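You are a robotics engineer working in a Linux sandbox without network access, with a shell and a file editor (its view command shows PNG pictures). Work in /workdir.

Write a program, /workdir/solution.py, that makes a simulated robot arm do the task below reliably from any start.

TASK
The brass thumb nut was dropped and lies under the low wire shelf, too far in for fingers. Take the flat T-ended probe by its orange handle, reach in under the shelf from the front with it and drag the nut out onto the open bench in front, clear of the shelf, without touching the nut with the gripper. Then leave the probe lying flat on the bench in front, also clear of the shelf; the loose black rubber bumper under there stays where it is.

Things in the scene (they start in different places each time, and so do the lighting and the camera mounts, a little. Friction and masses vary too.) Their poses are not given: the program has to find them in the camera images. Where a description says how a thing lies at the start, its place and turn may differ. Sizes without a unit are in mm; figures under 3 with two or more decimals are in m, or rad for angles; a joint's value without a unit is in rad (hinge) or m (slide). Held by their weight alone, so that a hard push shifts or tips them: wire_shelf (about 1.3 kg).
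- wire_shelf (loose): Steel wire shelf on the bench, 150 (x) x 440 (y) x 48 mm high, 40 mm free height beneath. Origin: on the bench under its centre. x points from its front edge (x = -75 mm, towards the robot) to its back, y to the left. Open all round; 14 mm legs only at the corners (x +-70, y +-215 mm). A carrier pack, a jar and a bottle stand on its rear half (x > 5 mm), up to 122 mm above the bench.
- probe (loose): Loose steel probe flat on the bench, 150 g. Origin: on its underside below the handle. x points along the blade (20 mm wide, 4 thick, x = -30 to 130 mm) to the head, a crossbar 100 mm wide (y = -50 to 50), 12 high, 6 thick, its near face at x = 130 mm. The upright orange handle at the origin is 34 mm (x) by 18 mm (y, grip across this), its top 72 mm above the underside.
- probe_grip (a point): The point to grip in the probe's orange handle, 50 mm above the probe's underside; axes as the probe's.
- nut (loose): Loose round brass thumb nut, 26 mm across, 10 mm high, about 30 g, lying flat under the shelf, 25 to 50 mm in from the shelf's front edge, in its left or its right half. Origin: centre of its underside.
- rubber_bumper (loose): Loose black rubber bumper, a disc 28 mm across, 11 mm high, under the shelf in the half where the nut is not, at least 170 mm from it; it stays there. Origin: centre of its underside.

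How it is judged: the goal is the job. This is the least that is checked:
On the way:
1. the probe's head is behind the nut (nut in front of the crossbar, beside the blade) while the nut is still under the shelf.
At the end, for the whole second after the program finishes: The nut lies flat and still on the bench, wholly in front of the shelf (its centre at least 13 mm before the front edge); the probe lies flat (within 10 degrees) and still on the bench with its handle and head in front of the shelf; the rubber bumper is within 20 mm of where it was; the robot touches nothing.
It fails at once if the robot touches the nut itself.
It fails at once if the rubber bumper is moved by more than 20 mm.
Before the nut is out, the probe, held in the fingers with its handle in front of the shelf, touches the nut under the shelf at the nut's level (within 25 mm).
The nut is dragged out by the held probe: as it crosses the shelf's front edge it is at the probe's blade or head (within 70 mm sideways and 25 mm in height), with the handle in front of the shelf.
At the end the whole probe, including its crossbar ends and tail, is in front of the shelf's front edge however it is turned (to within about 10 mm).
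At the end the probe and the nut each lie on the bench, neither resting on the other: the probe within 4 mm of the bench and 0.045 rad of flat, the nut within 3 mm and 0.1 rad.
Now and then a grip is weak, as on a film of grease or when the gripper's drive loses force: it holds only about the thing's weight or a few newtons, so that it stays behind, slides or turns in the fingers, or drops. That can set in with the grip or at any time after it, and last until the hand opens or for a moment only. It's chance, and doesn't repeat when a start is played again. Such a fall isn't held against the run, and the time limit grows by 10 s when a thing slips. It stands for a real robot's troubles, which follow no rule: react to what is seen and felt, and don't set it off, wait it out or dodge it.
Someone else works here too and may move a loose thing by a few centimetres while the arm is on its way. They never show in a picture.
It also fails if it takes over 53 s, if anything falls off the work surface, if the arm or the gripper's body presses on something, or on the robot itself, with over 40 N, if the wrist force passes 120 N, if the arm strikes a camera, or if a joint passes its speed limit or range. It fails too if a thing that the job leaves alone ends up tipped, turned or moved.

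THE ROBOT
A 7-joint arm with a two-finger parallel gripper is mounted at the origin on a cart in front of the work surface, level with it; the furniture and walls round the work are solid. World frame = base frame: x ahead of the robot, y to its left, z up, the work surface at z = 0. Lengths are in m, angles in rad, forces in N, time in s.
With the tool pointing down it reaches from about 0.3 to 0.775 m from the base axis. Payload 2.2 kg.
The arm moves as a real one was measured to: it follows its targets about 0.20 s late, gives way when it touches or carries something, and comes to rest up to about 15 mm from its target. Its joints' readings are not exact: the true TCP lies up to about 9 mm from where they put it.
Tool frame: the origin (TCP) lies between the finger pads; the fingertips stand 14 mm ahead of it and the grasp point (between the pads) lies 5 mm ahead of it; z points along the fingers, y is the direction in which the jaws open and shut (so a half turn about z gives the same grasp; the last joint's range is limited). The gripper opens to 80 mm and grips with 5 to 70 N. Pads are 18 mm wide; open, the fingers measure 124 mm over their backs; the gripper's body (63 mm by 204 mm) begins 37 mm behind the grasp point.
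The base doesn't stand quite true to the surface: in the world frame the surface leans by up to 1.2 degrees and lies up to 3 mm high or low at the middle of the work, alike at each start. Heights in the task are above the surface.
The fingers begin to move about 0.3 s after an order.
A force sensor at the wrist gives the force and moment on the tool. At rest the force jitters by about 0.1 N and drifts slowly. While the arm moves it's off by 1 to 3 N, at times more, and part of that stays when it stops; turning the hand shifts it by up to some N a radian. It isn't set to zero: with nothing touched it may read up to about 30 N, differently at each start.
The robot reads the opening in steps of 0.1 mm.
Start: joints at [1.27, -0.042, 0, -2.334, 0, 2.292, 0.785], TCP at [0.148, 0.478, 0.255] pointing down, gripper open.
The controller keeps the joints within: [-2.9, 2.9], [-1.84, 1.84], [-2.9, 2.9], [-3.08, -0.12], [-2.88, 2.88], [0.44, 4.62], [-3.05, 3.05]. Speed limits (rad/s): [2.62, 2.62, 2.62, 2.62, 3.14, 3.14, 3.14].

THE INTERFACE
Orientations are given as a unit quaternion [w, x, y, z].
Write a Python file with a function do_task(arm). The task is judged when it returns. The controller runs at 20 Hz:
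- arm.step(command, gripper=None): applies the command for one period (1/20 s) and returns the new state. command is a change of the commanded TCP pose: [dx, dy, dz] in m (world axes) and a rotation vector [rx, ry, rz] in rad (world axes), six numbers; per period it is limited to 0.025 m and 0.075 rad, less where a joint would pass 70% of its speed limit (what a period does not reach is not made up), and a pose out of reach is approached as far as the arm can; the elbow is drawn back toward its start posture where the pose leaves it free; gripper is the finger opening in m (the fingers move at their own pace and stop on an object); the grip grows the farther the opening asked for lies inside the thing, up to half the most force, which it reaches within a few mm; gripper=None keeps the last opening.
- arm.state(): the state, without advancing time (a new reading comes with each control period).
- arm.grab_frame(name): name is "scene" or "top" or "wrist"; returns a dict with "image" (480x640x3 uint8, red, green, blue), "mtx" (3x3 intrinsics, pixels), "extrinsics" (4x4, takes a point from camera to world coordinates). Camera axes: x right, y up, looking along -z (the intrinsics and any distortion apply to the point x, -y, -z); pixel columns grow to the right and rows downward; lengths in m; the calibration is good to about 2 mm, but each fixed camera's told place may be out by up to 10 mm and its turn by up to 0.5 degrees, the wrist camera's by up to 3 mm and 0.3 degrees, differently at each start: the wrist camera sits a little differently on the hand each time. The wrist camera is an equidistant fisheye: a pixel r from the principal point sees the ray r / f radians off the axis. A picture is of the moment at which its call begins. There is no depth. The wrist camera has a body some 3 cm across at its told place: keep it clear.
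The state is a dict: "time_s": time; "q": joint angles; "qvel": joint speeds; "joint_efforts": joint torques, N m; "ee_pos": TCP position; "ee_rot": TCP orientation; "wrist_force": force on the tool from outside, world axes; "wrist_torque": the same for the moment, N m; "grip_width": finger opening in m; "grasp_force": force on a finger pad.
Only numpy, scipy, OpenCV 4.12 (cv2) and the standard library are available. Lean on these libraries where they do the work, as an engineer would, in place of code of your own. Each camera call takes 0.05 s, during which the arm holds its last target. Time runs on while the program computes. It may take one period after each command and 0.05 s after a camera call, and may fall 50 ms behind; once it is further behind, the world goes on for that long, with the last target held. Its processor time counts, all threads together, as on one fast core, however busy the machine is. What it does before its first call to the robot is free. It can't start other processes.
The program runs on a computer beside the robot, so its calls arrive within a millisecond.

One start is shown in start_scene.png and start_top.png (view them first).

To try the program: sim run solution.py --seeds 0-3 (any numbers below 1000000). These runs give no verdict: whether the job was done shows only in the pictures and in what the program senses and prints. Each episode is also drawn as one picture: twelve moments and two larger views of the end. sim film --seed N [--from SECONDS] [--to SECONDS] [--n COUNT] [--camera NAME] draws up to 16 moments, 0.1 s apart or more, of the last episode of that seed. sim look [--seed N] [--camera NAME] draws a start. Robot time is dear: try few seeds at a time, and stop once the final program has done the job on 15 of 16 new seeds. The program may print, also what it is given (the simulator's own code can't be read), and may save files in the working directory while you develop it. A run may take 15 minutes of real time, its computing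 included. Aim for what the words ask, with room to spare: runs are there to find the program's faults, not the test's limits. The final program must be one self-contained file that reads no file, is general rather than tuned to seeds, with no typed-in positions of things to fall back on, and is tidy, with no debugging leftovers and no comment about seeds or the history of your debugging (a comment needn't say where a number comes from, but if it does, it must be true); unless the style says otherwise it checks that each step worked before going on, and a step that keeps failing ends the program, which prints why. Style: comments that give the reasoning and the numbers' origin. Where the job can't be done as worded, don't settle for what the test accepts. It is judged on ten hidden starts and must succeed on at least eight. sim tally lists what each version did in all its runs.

View /workdir/start_scene.png

View /workdir/start_top.png

```bash
cd /workdir; ls -la; sim --help; nproc; python3 -V
```

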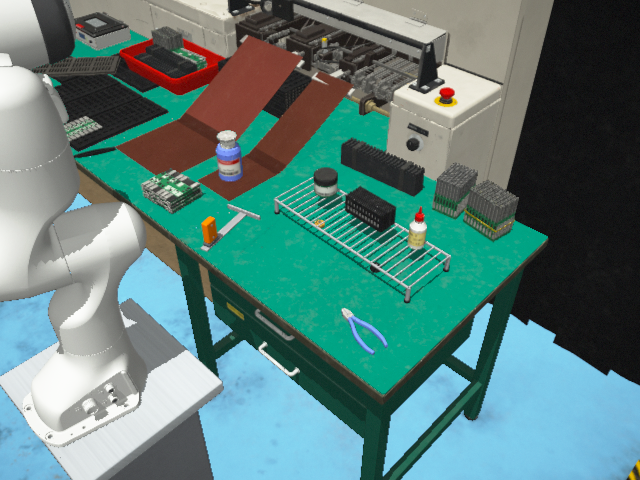

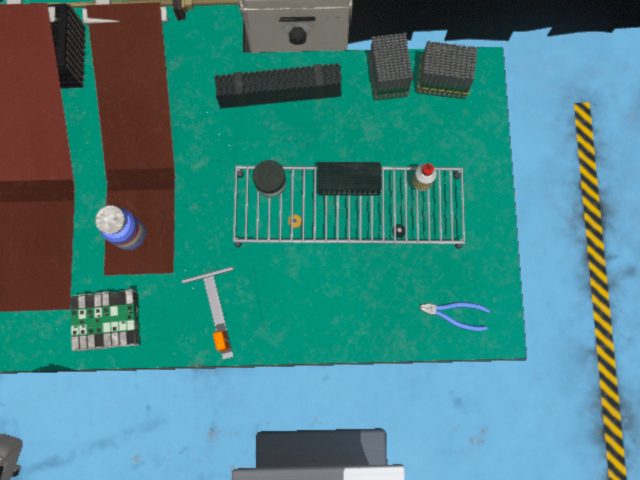

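```text
total 916
drwxr-xr-x  3 agent agent   4096 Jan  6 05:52 .
drwxr-xr-x 23 root  root    4096 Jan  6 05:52 ..
drwxr-xr-x  2 agent agent   4096 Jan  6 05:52 pics
-rw-r--r--  1 agent agent 494279 Jan  1  1970 start_scene.png
-rw-r--r--  1 agent agent 427762 Jan  1  1970 start_top.png
usage: sim [-h] {run,look,film,tally} ...

positional arguments:
  {run,look,film,tally}

options:
  -h, --help            show this help message and exit
4
Python 3.13.15
```

```bash
cd /workdir; for c in run look film tally; do sim $c --help; done; ls pics; for s in 1 2 3 4 5 6 7 8; do sim look --seed $s --camera top; done; sim look --seed 1 --camera wrist; ls pics
```

```text
usage: sim run [-h] [--seeds SEEDS] [--film] program

positional arguments:
  program

options:
  -h, --help     show this help message and exit
  --seeds SEEDS
  --film
usage: sim look [-h] [--seed SEED] [--camera CAMERA]

options:
  -h, --help       show this help message and exit
  --seed SEED
  --camera CAMERA
usage: sim film [-h] [--seed SEED] [--from START] [--to STOP] [--n N]
                [--camera CAMERA]

options:
  -h, --help       show this help message and exit
  --seed SEED
  --from START
  --to STOP
  --n N
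  --camera CAMERA
usage: sim tally [-h] [program]

positional arguments:
  program

options:
  -h, --help  show this help message and exit
picture: /workdir/pics/look_1.png
picture: /workdir/pics/look_2.png
picture: /workdir/pics/look_3.png
picture: /workdir/pics/look_4.png
picture: /workdir/pics/look_5.png
picture: /workdir/pics/look_6.png
picture: /workdir/pics/look_7.png
picture: /workdir/pics/look_8.png
picture: /workdir/pics/look_9.png
look_1.png
look_2.png
look_3.png
look_4.png
look_5.png
look_6.png
look_7.png
look_8.png
look_9.png
```

```bash
cd /workdir; python3 -c "
import cv2,numpy as np
I=[cv2.imread(f'pics/look_{i}.png') for i in range(1,10)]
print(I[0].shape)
cv2.imwrite('m.png',np.vstack([np.hstack(I[i*3:i*3+3]) for i in range(3)]))"
```

View /workdir/m.png

```text
(480, 640, 3)
```

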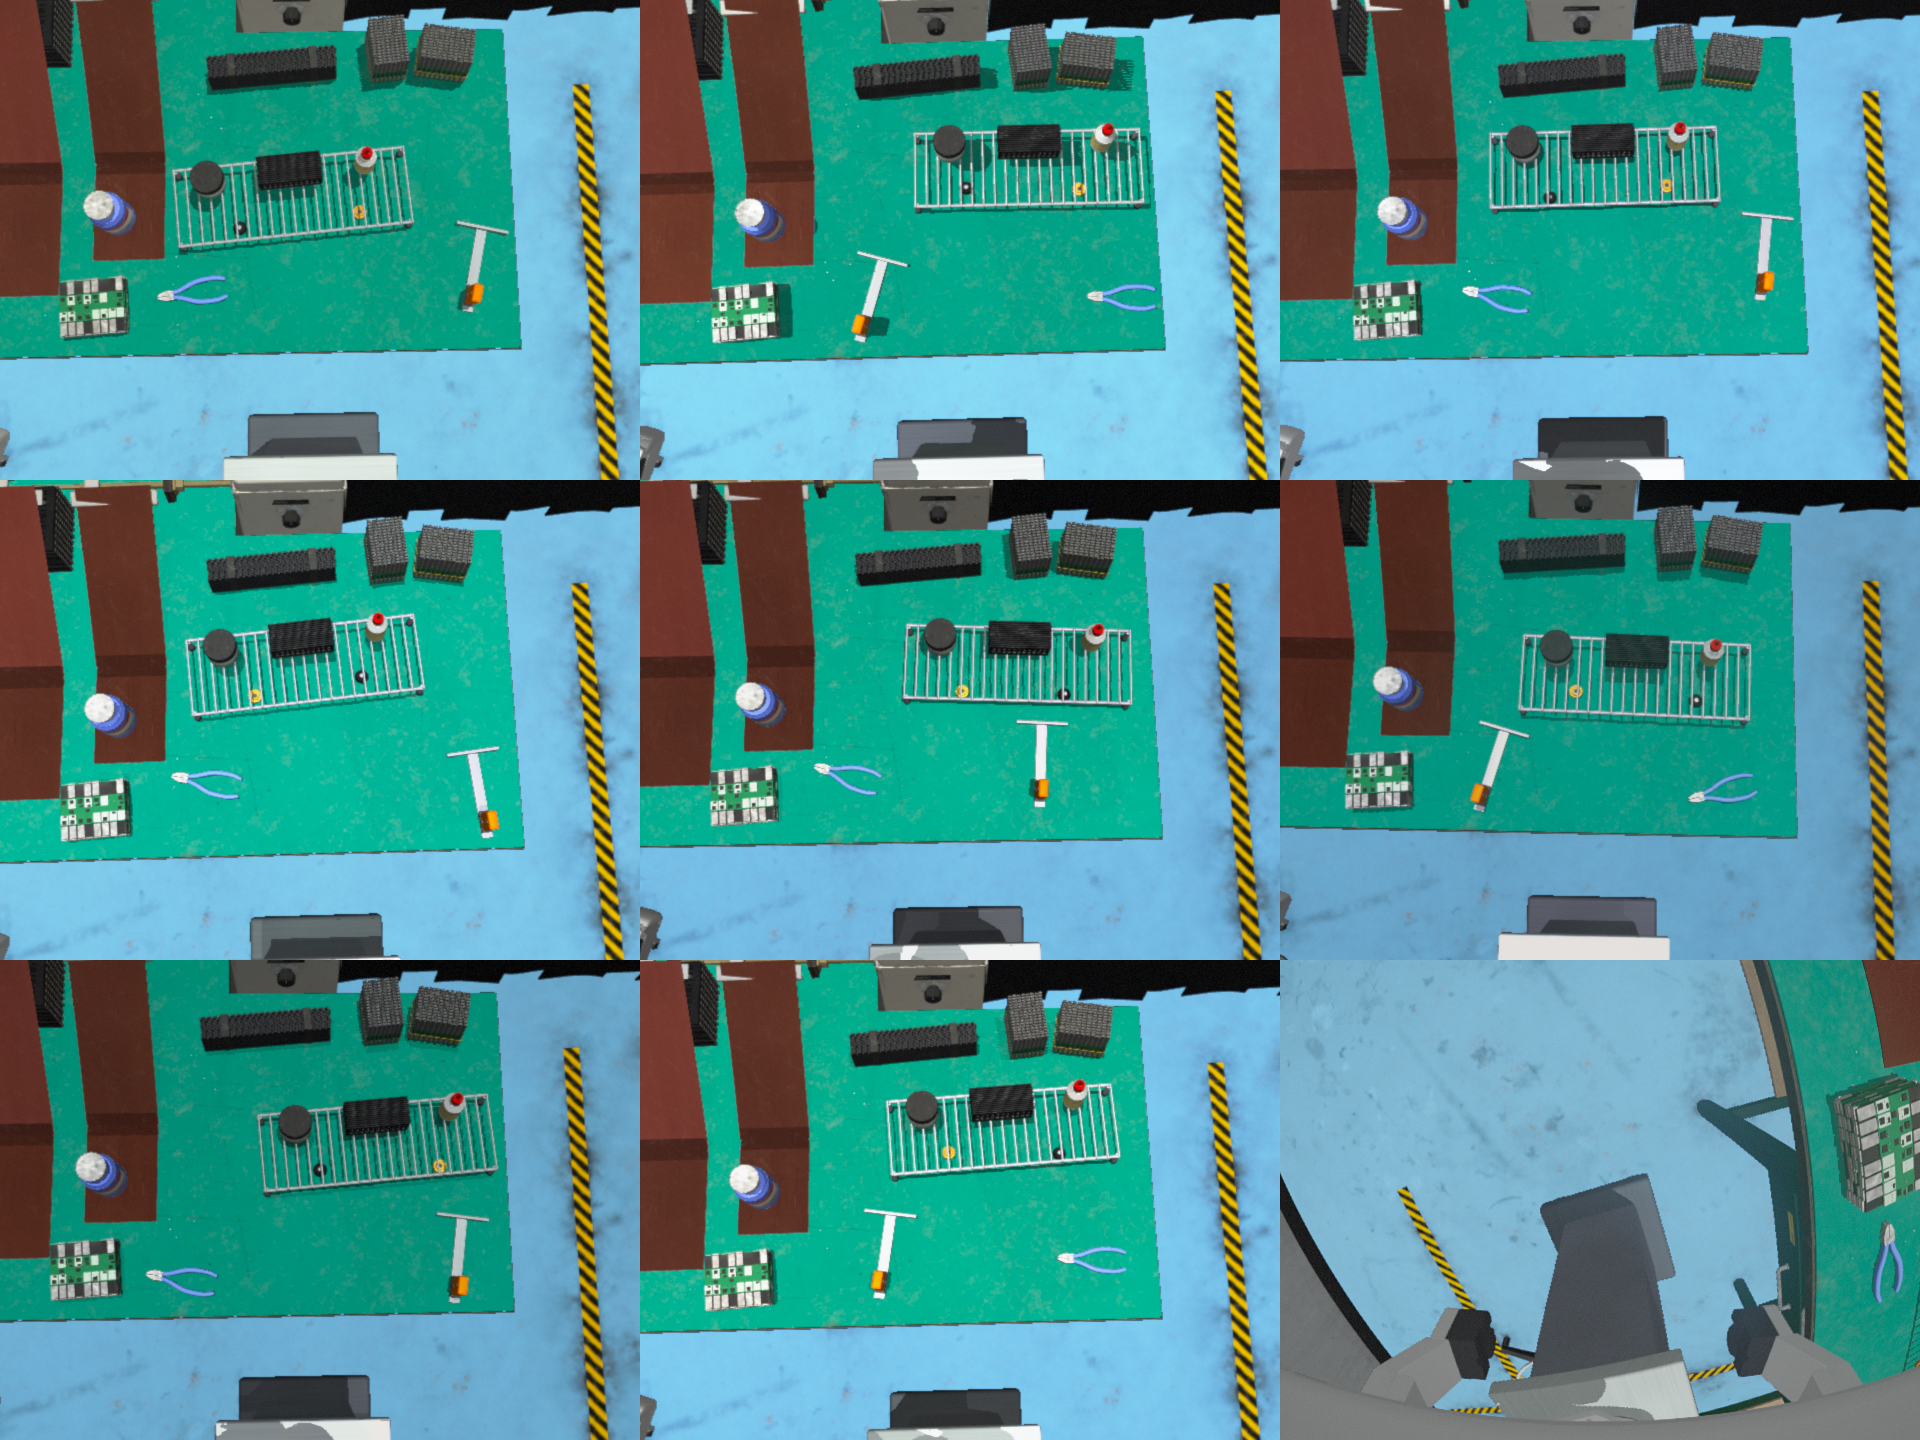

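```bash
cd /workdir; mkdir -p d; cat > p0.py <<'E'
import numpy as np, pickle, os, time
np.set_printoptions(precision=4,suppress=True)
def do_task(arm):
    s=arm.state(); print(s)
    D={}
    for n in ("top","scene","wrist"):
        f=arm.grab_frame(n); D[n]=f; print(n,{k:v for k,v in f.items() if k!='image'})
    D['s']=s
    i=len(os.listdir('/workdir/d'))
    pickle.dump(D,open(f'/workdir/d/s{i}.pkl','wb'))
E
sim run p0.py --seeds 0; ls d pics
```

```text
seed 0: ran (1.45 s)
  peaks (forces smoothed over 0.04 s; joint_speed as a share of its limit): {'wrist_N': 0.03, 'joint_speed': 0.0}
  printed:
    {'time_s': 0.0, 'q': array([ 1.2699, -0.0427, -0.    , -2.3344, -0.    ,  2.2924,  0.7854]), 'qvel': array([-0.003 , -0.0008, -0.0023,  0.0005,  0.0015,  0.0045,  0.0005]), 'joint_efforts': array([  0.2196, -26.3025,   0.2678,  20.75  ,   0.4636,   2.2504,
             0.0562]), 'ee_pos': array([0.1482, 0.4776, 0.2552]), 'ee_rot': array([-0.0002,  0.8051,  0.5931,  0.0003]), 'wrist_force': array([  3.2893,   6.3583, -10.6524]), 'wrist_torque': array([ 0.1619, -0.2054, -0.0746]), 'grasp_force': 0.0, 'grip_width': 0.080456}
    top {'mtx': array([[715.4241,   0.    , 325.2299],
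           [  0.    , 715.4241, 243.3293],
           [  0.    ,   0.    ,   1.    ]]), 'extrinsics': array([[-0.0003,  0.9842, -0.1768,  0.3328],
           [-0.9999,  0.0021,  0.0135,  0.0066],
           [ 0.0136,  0.1768,  0.9841,  1.3583],
           [ 0.    ,  0.    ,  0.    ,  1.    ]])}
    scene {'mtx': array([[604.0102,   0.    , 320.3158],
           [  0.    , 604.0102, 238.7216],
           [  0.    ,   0.    ,   1.    ]]), 'extrinsics': array([[ 0.6963,  0.4678, -0.5444, -0.2147],
           [-0.7176,  0.4368, -0.5424, -0.7895],
           [-0.0159,  0.7684,  0.6398,  0.9473],
           [ 0.    ,  0.    ,  0.    ,  1.    ]])}
    wrist {'mtx': array([[371.6483,   0.    , 319.8134],
           [  0.    , 371.6483, 235.8278],
           [  0.    ,   0.    ,   1.    ]]), 'extrinsics': array([[ 0.9556,  0.2734,  0.11  ,  0.1665],
           [-0.2948,  0.886 ,  0.358 ,  0.557 ],
           [ 0.0004, -0.3745,  0.9272,  0.3345],
           [ 0.    ,  0.    ,  0.    ,  1.    ]])}
1 run
d:
s0.pkl

pics:
look_1.png
look_2.png
look_3.png
look_4.png
look_5.png
look_6.png
look_7.png
look_8.png
look_9.png
```

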